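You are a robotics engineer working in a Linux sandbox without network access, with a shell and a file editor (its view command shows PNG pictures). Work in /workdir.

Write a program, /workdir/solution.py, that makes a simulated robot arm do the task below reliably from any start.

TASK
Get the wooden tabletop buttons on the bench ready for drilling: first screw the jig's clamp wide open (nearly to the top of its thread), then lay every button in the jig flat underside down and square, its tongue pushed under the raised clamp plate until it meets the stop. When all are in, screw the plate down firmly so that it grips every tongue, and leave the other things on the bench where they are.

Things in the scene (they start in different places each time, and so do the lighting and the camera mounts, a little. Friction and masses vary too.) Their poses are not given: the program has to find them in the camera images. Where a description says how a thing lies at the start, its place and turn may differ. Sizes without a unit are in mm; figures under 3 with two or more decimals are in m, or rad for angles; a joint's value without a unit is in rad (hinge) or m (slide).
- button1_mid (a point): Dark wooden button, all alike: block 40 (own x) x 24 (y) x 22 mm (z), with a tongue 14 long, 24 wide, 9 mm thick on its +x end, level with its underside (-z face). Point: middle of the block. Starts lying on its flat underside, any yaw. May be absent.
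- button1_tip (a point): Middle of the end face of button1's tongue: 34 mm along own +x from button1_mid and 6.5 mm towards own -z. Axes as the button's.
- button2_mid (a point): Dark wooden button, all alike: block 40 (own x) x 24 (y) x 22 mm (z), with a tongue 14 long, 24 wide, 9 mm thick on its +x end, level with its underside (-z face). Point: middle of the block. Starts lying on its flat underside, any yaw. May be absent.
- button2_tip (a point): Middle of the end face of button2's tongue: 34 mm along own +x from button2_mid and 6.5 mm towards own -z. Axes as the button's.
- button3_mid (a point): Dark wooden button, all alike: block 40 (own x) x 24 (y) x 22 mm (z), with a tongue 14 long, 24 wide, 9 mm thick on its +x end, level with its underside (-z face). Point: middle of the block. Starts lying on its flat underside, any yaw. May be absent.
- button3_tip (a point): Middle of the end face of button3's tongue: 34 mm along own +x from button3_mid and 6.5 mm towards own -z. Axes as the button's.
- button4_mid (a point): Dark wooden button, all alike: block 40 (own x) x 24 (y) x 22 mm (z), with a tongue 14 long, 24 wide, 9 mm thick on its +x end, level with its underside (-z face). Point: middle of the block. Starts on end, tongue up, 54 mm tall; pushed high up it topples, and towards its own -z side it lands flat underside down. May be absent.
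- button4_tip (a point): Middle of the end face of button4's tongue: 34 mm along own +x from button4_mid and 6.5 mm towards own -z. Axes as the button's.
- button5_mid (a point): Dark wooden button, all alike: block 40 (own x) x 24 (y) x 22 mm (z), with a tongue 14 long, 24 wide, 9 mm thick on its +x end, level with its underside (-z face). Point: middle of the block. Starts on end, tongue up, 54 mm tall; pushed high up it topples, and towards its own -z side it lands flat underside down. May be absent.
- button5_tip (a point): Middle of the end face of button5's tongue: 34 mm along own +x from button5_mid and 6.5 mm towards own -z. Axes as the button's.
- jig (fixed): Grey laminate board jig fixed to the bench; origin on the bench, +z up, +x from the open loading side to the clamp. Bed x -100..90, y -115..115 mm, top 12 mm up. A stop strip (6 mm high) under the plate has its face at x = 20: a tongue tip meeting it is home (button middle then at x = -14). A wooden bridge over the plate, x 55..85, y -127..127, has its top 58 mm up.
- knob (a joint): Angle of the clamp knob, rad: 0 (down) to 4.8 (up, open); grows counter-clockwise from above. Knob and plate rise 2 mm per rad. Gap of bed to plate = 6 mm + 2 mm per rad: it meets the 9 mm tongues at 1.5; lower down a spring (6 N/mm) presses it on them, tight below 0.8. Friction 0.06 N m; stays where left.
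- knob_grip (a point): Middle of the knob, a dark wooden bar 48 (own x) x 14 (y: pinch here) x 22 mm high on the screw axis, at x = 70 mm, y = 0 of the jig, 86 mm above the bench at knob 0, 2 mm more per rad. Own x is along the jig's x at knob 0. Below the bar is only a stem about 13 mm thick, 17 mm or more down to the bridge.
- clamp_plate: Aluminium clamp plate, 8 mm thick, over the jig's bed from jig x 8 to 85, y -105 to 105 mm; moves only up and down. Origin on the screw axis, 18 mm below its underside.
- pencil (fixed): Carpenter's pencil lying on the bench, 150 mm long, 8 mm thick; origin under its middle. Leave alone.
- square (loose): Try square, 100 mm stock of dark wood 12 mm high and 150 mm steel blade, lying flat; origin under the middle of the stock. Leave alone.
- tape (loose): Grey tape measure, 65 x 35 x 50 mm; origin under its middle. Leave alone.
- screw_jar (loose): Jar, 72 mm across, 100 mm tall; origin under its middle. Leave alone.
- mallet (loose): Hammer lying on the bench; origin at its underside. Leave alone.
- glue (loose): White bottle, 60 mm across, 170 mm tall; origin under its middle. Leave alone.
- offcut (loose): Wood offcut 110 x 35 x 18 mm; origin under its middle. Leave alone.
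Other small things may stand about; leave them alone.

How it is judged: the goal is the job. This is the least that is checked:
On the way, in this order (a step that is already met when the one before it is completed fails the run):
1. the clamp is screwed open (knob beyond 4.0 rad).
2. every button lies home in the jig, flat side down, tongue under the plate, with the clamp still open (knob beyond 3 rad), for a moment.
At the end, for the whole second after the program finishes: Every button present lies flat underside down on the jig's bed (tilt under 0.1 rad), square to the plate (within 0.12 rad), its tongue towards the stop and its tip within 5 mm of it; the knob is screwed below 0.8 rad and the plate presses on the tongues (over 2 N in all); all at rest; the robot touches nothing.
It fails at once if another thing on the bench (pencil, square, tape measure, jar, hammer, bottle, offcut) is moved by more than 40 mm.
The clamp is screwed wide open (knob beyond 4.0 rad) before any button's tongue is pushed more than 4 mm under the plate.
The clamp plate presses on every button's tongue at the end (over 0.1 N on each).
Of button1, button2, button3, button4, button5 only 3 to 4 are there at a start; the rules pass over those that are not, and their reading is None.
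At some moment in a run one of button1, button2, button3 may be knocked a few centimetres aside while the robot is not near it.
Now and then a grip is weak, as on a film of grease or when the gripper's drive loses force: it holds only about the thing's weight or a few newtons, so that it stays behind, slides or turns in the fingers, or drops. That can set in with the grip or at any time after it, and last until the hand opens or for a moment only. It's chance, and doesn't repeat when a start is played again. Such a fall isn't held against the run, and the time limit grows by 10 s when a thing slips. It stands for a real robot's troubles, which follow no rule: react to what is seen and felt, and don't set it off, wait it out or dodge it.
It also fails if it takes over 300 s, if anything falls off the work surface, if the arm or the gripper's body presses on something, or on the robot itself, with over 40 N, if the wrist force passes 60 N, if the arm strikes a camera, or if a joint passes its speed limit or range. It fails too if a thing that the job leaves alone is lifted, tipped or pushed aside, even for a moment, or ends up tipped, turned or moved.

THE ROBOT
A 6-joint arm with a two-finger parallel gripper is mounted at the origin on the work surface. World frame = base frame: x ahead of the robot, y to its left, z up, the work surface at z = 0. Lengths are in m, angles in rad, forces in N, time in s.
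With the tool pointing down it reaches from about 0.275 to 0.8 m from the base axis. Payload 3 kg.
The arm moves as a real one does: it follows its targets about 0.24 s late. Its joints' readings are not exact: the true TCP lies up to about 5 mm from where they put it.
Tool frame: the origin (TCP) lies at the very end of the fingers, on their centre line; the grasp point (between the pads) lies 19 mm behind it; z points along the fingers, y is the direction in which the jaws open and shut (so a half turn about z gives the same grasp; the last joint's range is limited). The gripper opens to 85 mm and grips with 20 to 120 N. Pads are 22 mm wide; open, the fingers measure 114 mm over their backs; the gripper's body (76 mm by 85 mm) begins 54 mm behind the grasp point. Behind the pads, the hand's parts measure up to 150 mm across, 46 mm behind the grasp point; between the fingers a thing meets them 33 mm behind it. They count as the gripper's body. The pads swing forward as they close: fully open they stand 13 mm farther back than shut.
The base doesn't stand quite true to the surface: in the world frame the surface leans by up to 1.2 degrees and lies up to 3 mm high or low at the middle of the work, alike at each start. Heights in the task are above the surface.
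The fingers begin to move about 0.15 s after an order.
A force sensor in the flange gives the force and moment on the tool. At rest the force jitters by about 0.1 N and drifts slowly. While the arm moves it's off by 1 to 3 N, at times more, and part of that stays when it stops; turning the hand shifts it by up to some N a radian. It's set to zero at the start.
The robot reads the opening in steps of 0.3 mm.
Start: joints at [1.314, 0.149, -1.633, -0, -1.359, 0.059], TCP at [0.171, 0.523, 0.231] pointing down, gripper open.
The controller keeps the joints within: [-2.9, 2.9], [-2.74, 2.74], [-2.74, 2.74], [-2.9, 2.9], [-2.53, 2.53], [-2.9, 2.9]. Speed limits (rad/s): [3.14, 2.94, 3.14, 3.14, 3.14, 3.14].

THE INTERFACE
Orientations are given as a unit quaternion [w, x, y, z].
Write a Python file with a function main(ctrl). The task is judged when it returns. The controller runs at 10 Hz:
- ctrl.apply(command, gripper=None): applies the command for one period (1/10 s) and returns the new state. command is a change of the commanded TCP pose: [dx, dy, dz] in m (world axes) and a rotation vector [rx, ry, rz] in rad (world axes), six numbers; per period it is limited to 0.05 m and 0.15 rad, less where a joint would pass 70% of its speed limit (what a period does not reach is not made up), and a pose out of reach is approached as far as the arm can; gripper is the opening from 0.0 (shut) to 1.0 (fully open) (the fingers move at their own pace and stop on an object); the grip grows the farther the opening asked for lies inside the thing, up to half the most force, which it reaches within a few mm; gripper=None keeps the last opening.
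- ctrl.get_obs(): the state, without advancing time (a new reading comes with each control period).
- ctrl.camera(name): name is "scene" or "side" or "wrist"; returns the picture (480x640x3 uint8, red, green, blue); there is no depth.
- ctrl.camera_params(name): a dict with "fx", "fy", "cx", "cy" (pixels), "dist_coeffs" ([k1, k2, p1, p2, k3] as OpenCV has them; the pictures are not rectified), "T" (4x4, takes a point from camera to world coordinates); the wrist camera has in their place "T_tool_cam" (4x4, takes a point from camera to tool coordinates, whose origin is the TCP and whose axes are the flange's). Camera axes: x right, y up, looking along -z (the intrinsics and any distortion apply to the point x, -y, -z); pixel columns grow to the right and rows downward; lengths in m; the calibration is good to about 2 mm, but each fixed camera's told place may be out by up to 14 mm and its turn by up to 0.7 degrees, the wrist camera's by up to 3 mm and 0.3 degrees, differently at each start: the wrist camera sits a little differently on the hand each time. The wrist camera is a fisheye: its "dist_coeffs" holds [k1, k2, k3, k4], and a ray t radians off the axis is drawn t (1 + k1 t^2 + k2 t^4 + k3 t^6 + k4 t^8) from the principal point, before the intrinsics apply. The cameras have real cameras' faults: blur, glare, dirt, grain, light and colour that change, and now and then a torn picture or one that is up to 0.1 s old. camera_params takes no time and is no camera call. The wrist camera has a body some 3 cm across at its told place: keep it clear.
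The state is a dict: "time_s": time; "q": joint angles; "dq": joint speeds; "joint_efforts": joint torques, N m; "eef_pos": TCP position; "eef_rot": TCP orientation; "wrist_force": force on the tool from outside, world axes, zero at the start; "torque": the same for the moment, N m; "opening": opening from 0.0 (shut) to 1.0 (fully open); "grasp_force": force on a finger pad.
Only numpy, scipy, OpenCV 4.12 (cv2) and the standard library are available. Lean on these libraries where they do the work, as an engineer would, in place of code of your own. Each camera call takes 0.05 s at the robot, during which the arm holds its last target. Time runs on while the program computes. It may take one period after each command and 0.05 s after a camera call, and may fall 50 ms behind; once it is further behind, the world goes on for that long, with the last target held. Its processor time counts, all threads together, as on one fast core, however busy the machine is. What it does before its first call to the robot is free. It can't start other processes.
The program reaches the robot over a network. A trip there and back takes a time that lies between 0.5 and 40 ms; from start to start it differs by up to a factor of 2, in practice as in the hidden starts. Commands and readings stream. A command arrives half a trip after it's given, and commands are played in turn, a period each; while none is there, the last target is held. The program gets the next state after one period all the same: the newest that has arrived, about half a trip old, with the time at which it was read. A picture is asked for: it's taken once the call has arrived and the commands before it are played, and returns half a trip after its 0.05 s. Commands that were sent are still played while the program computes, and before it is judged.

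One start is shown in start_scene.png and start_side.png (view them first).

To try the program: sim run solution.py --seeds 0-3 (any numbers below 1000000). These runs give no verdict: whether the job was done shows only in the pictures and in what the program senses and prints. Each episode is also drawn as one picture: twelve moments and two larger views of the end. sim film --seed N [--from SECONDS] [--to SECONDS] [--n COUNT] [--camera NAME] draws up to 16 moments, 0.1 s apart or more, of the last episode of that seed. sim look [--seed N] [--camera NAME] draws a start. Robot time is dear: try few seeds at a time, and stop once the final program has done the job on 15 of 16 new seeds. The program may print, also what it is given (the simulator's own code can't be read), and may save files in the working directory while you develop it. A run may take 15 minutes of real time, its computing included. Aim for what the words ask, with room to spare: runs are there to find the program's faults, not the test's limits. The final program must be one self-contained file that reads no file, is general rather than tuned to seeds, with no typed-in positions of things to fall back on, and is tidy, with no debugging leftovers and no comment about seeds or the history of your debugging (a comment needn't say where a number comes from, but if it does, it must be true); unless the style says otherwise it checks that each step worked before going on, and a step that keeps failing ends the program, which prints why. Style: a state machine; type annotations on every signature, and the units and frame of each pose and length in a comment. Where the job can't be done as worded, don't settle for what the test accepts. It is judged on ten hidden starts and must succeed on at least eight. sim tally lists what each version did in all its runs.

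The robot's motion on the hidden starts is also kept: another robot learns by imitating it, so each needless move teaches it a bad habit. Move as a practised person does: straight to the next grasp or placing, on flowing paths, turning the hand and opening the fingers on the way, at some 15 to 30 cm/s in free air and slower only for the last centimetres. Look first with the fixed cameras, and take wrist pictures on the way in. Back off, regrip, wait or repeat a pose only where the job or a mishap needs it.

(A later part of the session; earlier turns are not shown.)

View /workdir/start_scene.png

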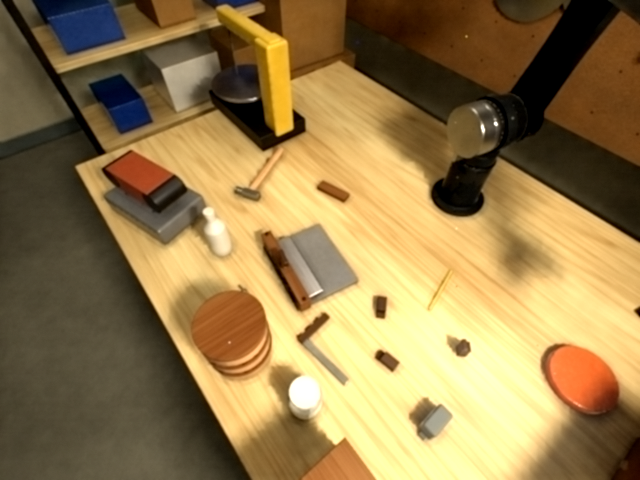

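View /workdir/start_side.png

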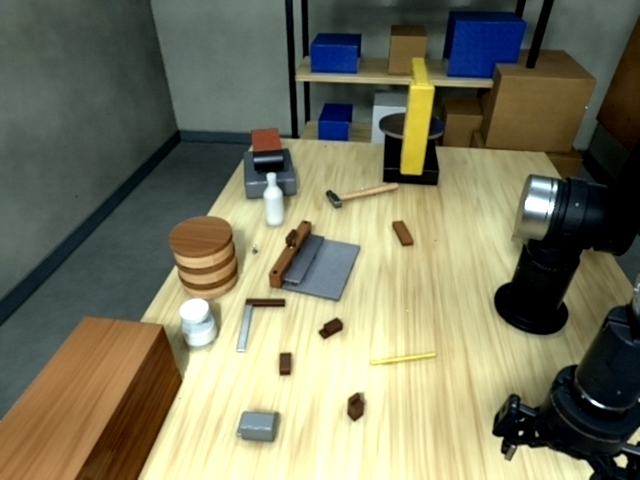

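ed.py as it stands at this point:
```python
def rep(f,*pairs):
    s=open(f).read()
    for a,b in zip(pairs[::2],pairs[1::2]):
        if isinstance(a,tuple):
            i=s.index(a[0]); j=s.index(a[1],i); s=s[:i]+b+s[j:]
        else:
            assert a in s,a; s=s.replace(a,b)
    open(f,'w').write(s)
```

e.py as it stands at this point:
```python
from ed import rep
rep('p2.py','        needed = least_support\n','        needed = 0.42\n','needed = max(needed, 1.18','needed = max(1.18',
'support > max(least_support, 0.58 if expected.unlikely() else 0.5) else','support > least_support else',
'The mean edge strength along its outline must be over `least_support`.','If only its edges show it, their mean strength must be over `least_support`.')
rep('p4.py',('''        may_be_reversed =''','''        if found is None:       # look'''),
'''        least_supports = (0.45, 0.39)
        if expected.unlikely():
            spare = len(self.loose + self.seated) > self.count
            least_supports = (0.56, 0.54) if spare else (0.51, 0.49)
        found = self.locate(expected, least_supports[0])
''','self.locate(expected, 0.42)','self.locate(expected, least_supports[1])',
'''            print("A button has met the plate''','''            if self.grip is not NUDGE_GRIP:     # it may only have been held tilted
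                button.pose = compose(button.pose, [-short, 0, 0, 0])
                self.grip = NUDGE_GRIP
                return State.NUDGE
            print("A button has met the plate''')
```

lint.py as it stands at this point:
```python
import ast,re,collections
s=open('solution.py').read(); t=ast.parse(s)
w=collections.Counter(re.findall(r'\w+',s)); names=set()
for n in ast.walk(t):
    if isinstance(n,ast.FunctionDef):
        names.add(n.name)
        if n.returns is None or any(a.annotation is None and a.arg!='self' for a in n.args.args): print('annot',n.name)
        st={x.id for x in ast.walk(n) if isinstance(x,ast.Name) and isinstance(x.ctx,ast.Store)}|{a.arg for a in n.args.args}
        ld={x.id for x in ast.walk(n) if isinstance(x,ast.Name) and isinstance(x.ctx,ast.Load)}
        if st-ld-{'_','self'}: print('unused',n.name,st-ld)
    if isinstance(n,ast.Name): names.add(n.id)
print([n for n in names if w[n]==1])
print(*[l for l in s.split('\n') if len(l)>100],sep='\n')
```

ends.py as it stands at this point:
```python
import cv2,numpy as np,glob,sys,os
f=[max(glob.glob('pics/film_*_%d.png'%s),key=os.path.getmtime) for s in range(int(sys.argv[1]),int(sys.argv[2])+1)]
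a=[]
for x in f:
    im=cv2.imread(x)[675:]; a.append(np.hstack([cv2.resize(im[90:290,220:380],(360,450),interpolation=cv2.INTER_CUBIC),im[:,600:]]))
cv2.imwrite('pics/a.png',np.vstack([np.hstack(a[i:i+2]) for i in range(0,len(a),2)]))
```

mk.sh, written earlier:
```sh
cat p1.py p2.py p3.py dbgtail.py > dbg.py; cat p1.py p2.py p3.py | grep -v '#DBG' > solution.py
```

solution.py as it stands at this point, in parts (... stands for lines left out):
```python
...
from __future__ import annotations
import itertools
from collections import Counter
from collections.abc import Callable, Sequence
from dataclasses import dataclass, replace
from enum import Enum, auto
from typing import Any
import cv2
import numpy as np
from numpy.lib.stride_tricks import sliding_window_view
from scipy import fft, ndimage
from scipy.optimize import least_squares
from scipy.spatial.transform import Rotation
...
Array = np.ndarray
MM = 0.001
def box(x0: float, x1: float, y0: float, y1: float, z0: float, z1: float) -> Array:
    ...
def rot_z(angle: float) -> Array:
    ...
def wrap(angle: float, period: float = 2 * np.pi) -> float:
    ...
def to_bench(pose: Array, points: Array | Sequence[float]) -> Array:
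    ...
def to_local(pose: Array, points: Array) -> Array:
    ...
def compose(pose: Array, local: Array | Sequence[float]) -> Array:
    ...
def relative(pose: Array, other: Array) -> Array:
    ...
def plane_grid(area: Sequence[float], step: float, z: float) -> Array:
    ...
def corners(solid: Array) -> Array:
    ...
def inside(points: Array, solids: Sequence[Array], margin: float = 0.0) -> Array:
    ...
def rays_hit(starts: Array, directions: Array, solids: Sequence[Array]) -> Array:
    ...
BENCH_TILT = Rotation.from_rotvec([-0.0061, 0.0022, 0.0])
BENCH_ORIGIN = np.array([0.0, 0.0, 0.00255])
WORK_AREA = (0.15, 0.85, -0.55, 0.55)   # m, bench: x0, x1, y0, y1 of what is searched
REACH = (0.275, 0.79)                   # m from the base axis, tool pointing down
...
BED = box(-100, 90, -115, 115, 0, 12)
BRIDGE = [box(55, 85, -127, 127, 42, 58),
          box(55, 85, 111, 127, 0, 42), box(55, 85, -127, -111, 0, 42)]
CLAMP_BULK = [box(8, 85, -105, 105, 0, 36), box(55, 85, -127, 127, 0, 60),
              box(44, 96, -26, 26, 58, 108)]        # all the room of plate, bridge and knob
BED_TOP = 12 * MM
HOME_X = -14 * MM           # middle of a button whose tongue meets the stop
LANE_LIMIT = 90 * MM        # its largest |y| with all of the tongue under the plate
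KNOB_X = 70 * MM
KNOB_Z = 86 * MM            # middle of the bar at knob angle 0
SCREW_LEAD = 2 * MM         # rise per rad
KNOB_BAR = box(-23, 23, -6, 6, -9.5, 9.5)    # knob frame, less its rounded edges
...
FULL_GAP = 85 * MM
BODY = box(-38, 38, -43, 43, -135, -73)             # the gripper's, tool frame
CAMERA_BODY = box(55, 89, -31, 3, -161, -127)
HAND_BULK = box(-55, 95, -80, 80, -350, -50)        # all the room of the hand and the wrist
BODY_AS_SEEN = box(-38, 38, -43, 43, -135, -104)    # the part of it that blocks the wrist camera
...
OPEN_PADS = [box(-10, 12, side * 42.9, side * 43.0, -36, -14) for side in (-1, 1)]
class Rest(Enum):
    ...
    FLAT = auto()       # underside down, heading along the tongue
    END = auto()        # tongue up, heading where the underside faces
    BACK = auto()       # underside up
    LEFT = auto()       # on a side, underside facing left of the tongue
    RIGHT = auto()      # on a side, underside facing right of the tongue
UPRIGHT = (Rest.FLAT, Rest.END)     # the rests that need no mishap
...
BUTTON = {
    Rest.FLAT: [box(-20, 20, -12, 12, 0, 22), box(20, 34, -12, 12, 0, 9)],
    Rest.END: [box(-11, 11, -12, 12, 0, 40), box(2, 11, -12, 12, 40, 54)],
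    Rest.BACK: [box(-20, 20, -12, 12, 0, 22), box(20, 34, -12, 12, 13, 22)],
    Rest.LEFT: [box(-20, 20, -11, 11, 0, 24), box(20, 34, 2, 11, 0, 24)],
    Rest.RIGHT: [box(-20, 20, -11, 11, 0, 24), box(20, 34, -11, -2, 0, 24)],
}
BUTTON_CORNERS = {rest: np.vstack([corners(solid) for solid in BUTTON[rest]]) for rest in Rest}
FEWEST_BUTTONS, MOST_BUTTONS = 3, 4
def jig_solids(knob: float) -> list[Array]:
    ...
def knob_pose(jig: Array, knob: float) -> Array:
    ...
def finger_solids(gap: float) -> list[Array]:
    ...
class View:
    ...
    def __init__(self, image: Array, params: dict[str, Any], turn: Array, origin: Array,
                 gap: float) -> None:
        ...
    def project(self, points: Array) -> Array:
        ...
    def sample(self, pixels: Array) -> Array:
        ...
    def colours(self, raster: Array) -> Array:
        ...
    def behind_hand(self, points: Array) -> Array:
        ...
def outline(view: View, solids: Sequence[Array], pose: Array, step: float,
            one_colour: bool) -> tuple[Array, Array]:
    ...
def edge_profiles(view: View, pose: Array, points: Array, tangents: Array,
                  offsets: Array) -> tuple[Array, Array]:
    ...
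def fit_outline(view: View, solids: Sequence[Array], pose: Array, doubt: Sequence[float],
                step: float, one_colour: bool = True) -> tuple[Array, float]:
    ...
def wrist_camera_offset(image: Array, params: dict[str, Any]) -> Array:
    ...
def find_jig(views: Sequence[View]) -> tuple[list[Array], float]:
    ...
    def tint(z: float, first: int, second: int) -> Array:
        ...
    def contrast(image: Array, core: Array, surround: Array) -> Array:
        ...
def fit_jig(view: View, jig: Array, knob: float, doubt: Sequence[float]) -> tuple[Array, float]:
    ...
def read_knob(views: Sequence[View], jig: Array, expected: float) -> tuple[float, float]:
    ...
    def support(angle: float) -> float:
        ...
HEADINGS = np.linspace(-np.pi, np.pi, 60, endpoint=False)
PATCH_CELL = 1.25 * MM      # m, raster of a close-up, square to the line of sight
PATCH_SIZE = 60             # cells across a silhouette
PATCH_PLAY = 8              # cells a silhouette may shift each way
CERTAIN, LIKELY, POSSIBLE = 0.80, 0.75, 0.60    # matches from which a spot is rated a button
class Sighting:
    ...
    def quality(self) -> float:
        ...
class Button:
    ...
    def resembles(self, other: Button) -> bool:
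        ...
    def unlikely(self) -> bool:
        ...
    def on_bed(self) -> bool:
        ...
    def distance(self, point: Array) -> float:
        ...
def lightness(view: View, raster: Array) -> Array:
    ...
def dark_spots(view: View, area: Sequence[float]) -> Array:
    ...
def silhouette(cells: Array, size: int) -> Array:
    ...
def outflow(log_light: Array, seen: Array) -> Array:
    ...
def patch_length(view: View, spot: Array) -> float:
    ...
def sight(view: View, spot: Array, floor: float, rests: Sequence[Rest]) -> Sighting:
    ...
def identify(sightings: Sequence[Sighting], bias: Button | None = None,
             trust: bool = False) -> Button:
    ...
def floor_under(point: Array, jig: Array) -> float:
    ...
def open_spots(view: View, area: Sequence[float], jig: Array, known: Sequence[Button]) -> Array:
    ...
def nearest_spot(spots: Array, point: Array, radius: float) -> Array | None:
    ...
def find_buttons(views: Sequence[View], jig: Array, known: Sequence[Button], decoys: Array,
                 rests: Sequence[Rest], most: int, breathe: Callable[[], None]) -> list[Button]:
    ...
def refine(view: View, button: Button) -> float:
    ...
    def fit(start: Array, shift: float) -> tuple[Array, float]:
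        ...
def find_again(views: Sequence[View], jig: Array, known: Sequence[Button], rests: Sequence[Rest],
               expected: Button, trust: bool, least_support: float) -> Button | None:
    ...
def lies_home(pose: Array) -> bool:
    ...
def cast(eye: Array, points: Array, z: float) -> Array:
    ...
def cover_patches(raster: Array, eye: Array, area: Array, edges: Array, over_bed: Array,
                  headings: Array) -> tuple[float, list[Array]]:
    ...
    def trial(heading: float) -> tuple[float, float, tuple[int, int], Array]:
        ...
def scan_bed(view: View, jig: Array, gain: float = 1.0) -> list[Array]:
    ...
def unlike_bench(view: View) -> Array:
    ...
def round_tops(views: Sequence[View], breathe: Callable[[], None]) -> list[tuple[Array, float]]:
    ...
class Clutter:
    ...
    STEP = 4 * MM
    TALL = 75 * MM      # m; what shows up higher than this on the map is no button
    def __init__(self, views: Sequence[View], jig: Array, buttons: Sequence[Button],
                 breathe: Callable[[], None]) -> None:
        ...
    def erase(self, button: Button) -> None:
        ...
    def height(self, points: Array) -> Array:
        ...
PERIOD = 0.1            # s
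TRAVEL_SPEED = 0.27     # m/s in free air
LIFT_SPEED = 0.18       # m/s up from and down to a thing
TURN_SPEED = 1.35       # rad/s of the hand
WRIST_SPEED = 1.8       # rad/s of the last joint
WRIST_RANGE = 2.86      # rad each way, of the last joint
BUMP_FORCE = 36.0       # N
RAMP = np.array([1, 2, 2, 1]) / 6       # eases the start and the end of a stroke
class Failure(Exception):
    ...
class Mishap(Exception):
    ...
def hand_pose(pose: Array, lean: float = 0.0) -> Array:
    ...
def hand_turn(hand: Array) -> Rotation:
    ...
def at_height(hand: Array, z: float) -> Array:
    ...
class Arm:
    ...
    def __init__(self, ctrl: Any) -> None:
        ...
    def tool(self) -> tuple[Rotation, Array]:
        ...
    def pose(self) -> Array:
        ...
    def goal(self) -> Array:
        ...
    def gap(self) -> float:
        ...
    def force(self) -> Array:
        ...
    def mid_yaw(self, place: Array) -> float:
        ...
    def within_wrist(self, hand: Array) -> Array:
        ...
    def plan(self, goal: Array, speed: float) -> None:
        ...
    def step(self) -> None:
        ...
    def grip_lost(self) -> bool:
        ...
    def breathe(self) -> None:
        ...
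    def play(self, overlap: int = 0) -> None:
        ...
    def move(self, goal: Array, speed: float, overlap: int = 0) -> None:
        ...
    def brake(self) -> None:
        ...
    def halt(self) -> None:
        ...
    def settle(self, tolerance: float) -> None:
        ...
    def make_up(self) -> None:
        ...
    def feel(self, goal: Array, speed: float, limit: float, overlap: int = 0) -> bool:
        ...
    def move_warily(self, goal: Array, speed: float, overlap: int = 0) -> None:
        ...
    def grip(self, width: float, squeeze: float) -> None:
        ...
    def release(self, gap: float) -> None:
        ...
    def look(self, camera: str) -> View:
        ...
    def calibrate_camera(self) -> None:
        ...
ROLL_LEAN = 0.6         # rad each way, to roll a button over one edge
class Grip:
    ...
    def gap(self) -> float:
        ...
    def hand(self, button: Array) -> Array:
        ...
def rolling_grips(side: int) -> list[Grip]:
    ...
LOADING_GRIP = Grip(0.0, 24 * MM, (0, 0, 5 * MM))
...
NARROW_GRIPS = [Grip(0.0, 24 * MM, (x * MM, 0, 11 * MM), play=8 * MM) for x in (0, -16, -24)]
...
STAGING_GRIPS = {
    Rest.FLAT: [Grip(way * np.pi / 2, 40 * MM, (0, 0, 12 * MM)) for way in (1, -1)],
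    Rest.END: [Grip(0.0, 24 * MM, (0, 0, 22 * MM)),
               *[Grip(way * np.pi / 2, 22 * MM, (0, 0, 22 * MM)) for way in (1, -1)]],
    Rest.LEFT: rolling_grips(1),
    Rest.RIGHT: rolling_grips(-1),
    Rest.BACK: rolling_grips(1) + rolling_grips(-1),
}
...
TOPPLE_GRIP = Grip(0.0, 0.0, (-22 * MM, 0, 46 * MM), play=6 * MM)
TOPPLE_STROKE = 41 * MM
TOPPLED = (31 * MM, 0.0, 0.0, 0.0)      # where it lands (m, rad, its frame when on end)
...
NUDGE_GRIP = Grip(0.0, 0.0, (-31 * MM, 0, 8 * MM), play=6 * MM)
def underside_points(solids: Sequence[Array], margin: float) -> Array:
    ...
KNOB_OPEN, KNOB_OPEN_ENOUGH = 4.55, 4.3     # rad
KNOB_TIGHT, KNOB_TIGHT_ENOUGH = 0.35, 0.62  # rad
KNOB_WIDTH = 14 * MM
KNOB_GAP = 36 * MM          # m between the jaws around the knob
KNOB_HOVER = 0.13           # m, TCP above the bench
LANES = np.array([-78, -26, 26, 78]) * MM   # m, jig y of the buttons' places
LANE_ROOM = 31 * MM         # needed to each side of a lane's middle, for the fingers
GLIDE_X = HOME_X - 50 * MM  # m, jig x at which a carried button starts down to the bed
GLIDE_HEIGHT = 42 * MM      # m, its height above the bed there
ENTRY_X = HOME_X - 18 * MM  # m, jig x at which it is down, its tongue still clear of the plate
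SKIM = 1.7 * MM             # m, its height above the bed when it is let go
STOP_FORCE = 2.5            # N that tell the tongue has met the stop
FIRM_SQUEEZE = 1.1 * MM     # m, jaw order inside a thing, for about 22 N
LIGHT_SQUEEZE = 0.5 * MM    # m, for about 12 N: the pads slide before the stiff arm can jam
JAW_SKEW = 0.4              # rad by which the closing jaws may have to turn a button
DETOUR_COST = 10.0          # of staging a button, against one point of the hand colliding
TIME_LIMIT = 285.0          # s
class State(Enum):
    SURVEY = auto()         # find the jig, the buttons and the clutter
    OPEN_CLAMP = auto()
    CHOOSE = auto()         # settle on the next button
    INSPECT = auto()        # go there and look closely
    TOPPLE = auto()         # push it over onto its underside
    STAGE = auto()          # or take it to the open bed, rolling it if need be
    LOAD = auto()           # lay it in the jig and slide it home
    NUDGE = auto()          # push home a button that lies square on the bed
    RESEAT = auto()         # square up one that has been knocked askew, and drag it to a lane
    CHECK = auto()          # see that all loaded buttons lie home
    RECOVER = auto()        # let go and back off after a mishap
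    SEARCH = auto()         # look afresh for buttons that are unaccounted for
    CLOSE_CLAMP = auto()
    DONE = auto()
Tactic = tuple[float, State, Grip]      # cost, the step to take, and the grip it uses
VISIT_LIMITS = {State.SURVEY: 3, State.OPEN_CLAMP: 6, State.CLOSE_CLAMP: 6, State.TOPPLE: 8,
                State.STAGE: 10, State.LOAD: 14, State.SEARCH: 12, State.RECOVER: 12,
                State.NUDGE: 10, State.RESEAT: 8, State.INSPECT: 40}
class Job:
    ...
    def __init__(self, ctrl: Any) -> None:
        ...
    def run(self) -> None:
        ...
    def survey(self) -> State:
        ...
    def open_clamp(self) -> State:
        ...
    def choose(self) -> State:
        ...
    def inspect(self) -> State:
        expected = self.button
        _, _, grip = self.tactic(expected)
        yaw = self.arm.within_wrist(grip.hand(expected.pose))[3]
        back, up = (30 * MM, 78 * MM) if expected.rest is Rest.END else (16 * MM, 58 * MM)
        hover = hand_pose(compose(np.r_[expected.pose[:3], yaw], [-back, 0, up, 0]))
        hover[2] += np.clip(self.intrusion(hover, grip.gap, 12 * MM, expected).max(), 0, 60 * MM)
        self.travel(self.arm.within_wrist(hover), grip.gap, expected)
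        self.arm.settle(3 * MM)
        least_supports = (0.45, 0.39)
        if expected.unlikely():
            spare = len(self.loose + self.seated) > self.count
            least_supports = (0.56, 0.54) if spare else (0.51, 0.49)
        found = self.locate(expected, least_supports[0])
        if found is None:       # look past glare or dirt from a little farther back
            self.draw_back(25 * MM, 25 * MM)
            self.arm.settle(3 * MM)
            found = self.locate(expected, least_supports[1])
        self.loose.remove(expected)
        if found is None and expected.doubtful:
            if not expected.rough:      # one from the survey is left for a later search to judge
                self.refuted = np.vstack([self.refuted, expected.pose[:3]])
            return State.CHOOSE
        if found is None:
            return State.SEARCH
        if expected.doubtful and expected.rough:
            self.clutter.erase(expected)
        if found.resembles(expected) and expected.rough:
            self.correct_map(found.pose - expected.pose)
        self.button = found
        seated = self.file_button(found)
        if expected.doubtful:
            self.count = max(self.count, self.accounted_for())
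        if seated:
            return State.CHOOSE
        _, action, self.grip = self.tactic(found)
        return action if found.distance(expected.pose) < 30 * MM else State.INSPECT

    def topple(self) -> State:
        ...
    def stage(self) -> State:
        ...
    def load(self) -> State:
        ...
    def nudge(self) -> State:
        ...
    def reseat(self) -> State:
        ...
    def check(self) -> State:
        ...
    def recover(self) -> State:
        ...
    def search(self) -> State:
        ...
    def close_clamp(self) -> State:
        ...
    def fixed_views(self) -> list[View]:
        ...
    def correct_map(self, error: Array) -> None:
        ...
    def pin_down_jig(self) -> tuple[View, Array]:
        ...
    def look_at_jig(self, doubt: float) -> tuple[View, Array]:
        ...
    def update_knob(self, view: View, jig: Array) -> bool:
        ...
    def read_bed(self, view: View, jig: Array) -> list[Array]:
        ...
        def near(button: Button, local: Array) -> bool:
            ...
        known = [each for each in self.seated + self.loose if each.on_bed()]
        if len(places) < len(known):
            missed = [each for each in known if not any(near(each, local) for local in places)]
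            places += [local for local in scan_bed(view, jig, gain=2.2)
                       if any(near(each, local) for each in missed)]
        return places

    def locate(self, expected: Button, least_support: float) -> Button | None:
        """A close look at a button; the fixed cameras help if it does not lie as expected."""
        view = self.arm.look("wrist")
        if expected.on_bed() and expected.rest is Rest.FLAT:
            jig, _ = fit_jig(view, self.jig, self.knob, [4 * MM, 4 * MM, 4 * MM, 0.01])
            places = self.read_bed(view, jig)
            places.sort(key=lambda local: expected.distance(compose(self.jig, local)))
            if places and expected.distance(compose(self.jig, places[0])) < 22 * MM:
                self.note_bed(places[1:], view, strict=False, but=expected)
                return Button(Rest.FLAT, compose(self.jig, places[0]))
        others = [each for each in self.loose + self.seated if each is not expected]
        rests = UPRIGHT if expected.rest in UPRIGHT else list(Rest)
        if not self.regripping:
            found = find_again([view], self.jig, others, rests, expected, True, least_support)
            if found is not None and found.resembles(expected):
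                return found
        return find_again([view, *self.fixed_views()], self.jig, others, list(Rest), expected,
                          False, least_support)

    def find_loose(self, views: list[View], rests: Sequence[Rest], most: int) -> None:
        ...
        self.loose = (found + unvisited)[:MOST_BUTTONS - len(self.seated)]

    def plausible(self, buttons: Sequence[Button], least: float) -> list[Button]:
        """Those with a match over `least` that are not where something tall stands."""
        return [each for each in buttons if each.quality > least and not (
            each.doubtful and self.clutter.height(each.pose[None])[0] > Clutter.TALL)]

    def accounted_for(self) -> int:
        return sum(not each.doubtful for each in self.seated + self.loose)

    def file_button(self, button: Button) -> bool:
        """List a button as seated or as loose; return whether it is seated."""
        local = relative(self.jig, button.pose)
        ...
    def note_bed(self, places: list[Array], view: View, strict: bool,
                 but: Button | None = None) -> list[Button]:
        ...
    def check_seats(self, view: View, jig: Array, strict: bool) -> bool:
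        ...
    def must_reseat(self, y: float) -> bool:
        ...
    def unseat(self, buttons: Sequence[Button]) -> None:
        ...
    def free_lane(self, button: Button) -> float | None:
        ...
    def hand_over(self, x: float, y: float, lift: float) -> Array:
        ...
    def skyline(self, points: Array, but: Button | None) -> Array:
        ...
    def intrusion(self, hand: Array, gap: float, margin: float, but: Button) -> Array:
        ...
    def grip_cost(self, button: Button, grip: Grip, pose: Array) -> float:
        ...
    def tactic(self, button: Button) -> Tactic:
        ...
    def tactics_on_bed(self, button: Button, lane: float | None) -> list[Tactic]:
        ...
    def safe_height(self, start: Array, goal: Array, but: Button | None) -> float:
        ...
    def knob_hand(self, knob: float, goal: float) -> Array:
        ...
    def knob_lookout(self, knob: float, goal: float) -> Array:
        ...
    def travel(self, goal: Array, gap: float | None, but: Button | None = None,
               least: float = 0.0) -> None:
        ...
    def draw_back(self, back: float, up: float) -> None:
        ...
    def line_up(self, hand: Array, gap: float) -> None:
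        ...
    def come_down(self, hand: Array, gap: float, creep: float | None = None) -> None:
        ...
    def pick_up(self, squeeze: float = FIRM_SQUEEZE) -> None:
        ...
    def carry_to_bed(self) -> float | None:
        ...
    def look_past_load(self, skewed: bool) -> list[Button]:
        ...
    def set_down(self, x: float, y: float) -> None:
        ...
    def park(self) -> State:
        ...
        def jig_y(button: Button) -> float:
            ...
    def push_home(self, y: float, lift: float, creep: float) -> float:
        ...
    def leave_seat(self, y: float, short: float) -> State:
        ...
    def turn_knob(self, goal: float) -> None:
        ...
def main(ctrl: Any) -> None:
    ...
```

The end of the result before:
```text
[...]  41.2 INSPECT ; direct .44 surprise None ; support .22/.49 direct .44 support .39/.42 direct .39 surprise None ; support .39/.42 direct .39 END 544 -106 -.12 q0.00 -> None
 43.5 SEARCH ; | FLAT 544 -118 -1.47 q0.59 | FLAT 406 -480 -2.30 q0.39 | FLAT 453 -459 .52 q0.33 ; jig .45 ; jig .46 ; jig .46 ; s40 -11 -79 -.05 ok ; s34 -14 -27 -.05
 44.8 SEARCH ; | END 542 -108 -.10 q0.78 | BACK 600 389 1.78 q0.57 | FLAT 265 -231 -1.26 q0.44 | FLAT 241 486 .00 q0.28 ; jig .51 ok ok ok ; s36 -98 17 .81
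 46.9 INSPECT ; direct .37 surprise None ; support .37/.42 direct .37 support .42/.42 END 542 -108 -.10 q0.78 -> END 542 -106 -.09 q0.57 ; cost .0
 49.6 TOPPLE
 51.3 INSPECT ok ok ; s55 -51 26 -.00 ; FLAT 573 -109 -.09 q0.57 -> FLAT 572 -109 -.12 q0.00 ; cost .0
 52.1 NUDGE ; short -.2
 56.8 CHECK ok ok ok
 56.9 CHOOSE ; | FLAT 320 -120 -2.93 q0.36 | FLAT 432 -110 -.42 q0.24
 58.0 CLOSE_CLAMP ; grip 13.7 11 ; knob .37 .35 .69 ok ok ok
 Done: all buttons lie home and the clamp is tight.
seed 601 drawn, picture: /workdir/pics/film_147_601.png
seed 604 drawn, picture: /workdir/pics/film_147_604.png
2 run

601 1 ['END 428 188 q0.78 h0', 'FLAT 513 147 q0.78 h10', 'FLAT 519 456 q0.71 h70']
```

```bash
cd /workdir && cat > e.py <<'E'
from ed import rep
rep('p4.py',('''        least_supports = (0.45, 0.39)''','''        if found is None:       # look'''),
'''        first, second = self.least_supports(expected)
        found = self.locate(expected, first)
''','least_supports[1]','second',
'''    def locate(self''','''    def least_supports(self, expected: Button) -> tuple[float, float]:
        """Edge strength that confirms a button, at the first look and at the second."""
        if expected.unlikely():
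            spare = len(self.loose + self.seated) > self.count
            return (0.56, 0.54) if spare else (0.51, 0.49)
        staged = expected.rest is Rest.END and expected.on_bed()
        return (0.35, 0.33) if staged else (0.45, 0.39)

    def locate(self''',
('''        return [each for each in buttons if each.quality > least''','''    def accounted_for'''),
'''        def too_tall(button: Button) -> bool:
            limit = Clutter.TALL - 20 * MM * button.unlikely()
            return button.doubtful and self.clutter.height(button.pose[None])[0] > limit

        return [each for each in buttons if each.quality > least and not too_tall(each)]

''')
E
python3 e.py; sh mk.sh; python3 lint.py; sim run solution.py --seeds 700-705 | grep -v drawn; python3 ends.py 700 705
```

View /workdir/pics/a.png

```text
unused find_buttons {'match'}
['set', 'open_clamp', 'topple', 'main', 'getattr', 'reseat', 'recover', 'close_clamp', 'property', 'inspect', 'choose', 'nudge', 'stage']

seed 700: ran (66.72 s, 1.82 s of it while the program computed)
  peaks (forces smoothed over 0.04 s; joint_speed as a share of its limit): {'wrist_N': 23.74, 'joint_speed': 0.52}
  printed:
    Done: all buttons lie home and the clamp is tight.
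seed 701: ran (50.62 s, 1.45 s of it while the program computed)
  peaks (forces smoothed over 0.04 s; joint_speed as a share of its limit): {'wrist_N': 22.25, 'joint_speed': 0.42}
  printed:
    Done: all buttons lie home and the clamp is tight.
seed 702: ran (47.3 s, 6.79 s of it while the program computed)
  peaks (forces smoothed over 0.04 s; joint_speed as a share of its limit): {'wrist_N': 21.33, 'joint_speed': 0.42}
  printed:
    Stopped: only 2 of 3 buttons can be found.
seed 703: ran (66.71 s, 2.78 s of it while the program computed)
  peaks (forces smoothed over 0.04 s; joint_speed as a share of its limit): {'wrist_N': 23.19, 'joint_speed': 0.56}
  printed:
    STAGE: the grip slipped
    Done: all buttons lie home and the clamp is tight.
seed 704: ran (76.0 s, 2.19 s of it while the program computed)
  peaks (forces smoothed over 0.04 s; joint_speed as a share of its limit): {'wrist_N': 22.1, 'joint_speed': 0.55}
  printed:
    Done: all buttons lie home and the clamp is tight.
seed 705: ran (53.25 s, 1.12 s of it while the program computed)
  peaks (forces smoothed over 0.04 s; joint_speed as a share of its limit): {'wrist_N': 22.37, 'joint_speed': 0.53}
  printed:
    Done: all buttons lie home and the clamp is tight.
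6 run
```

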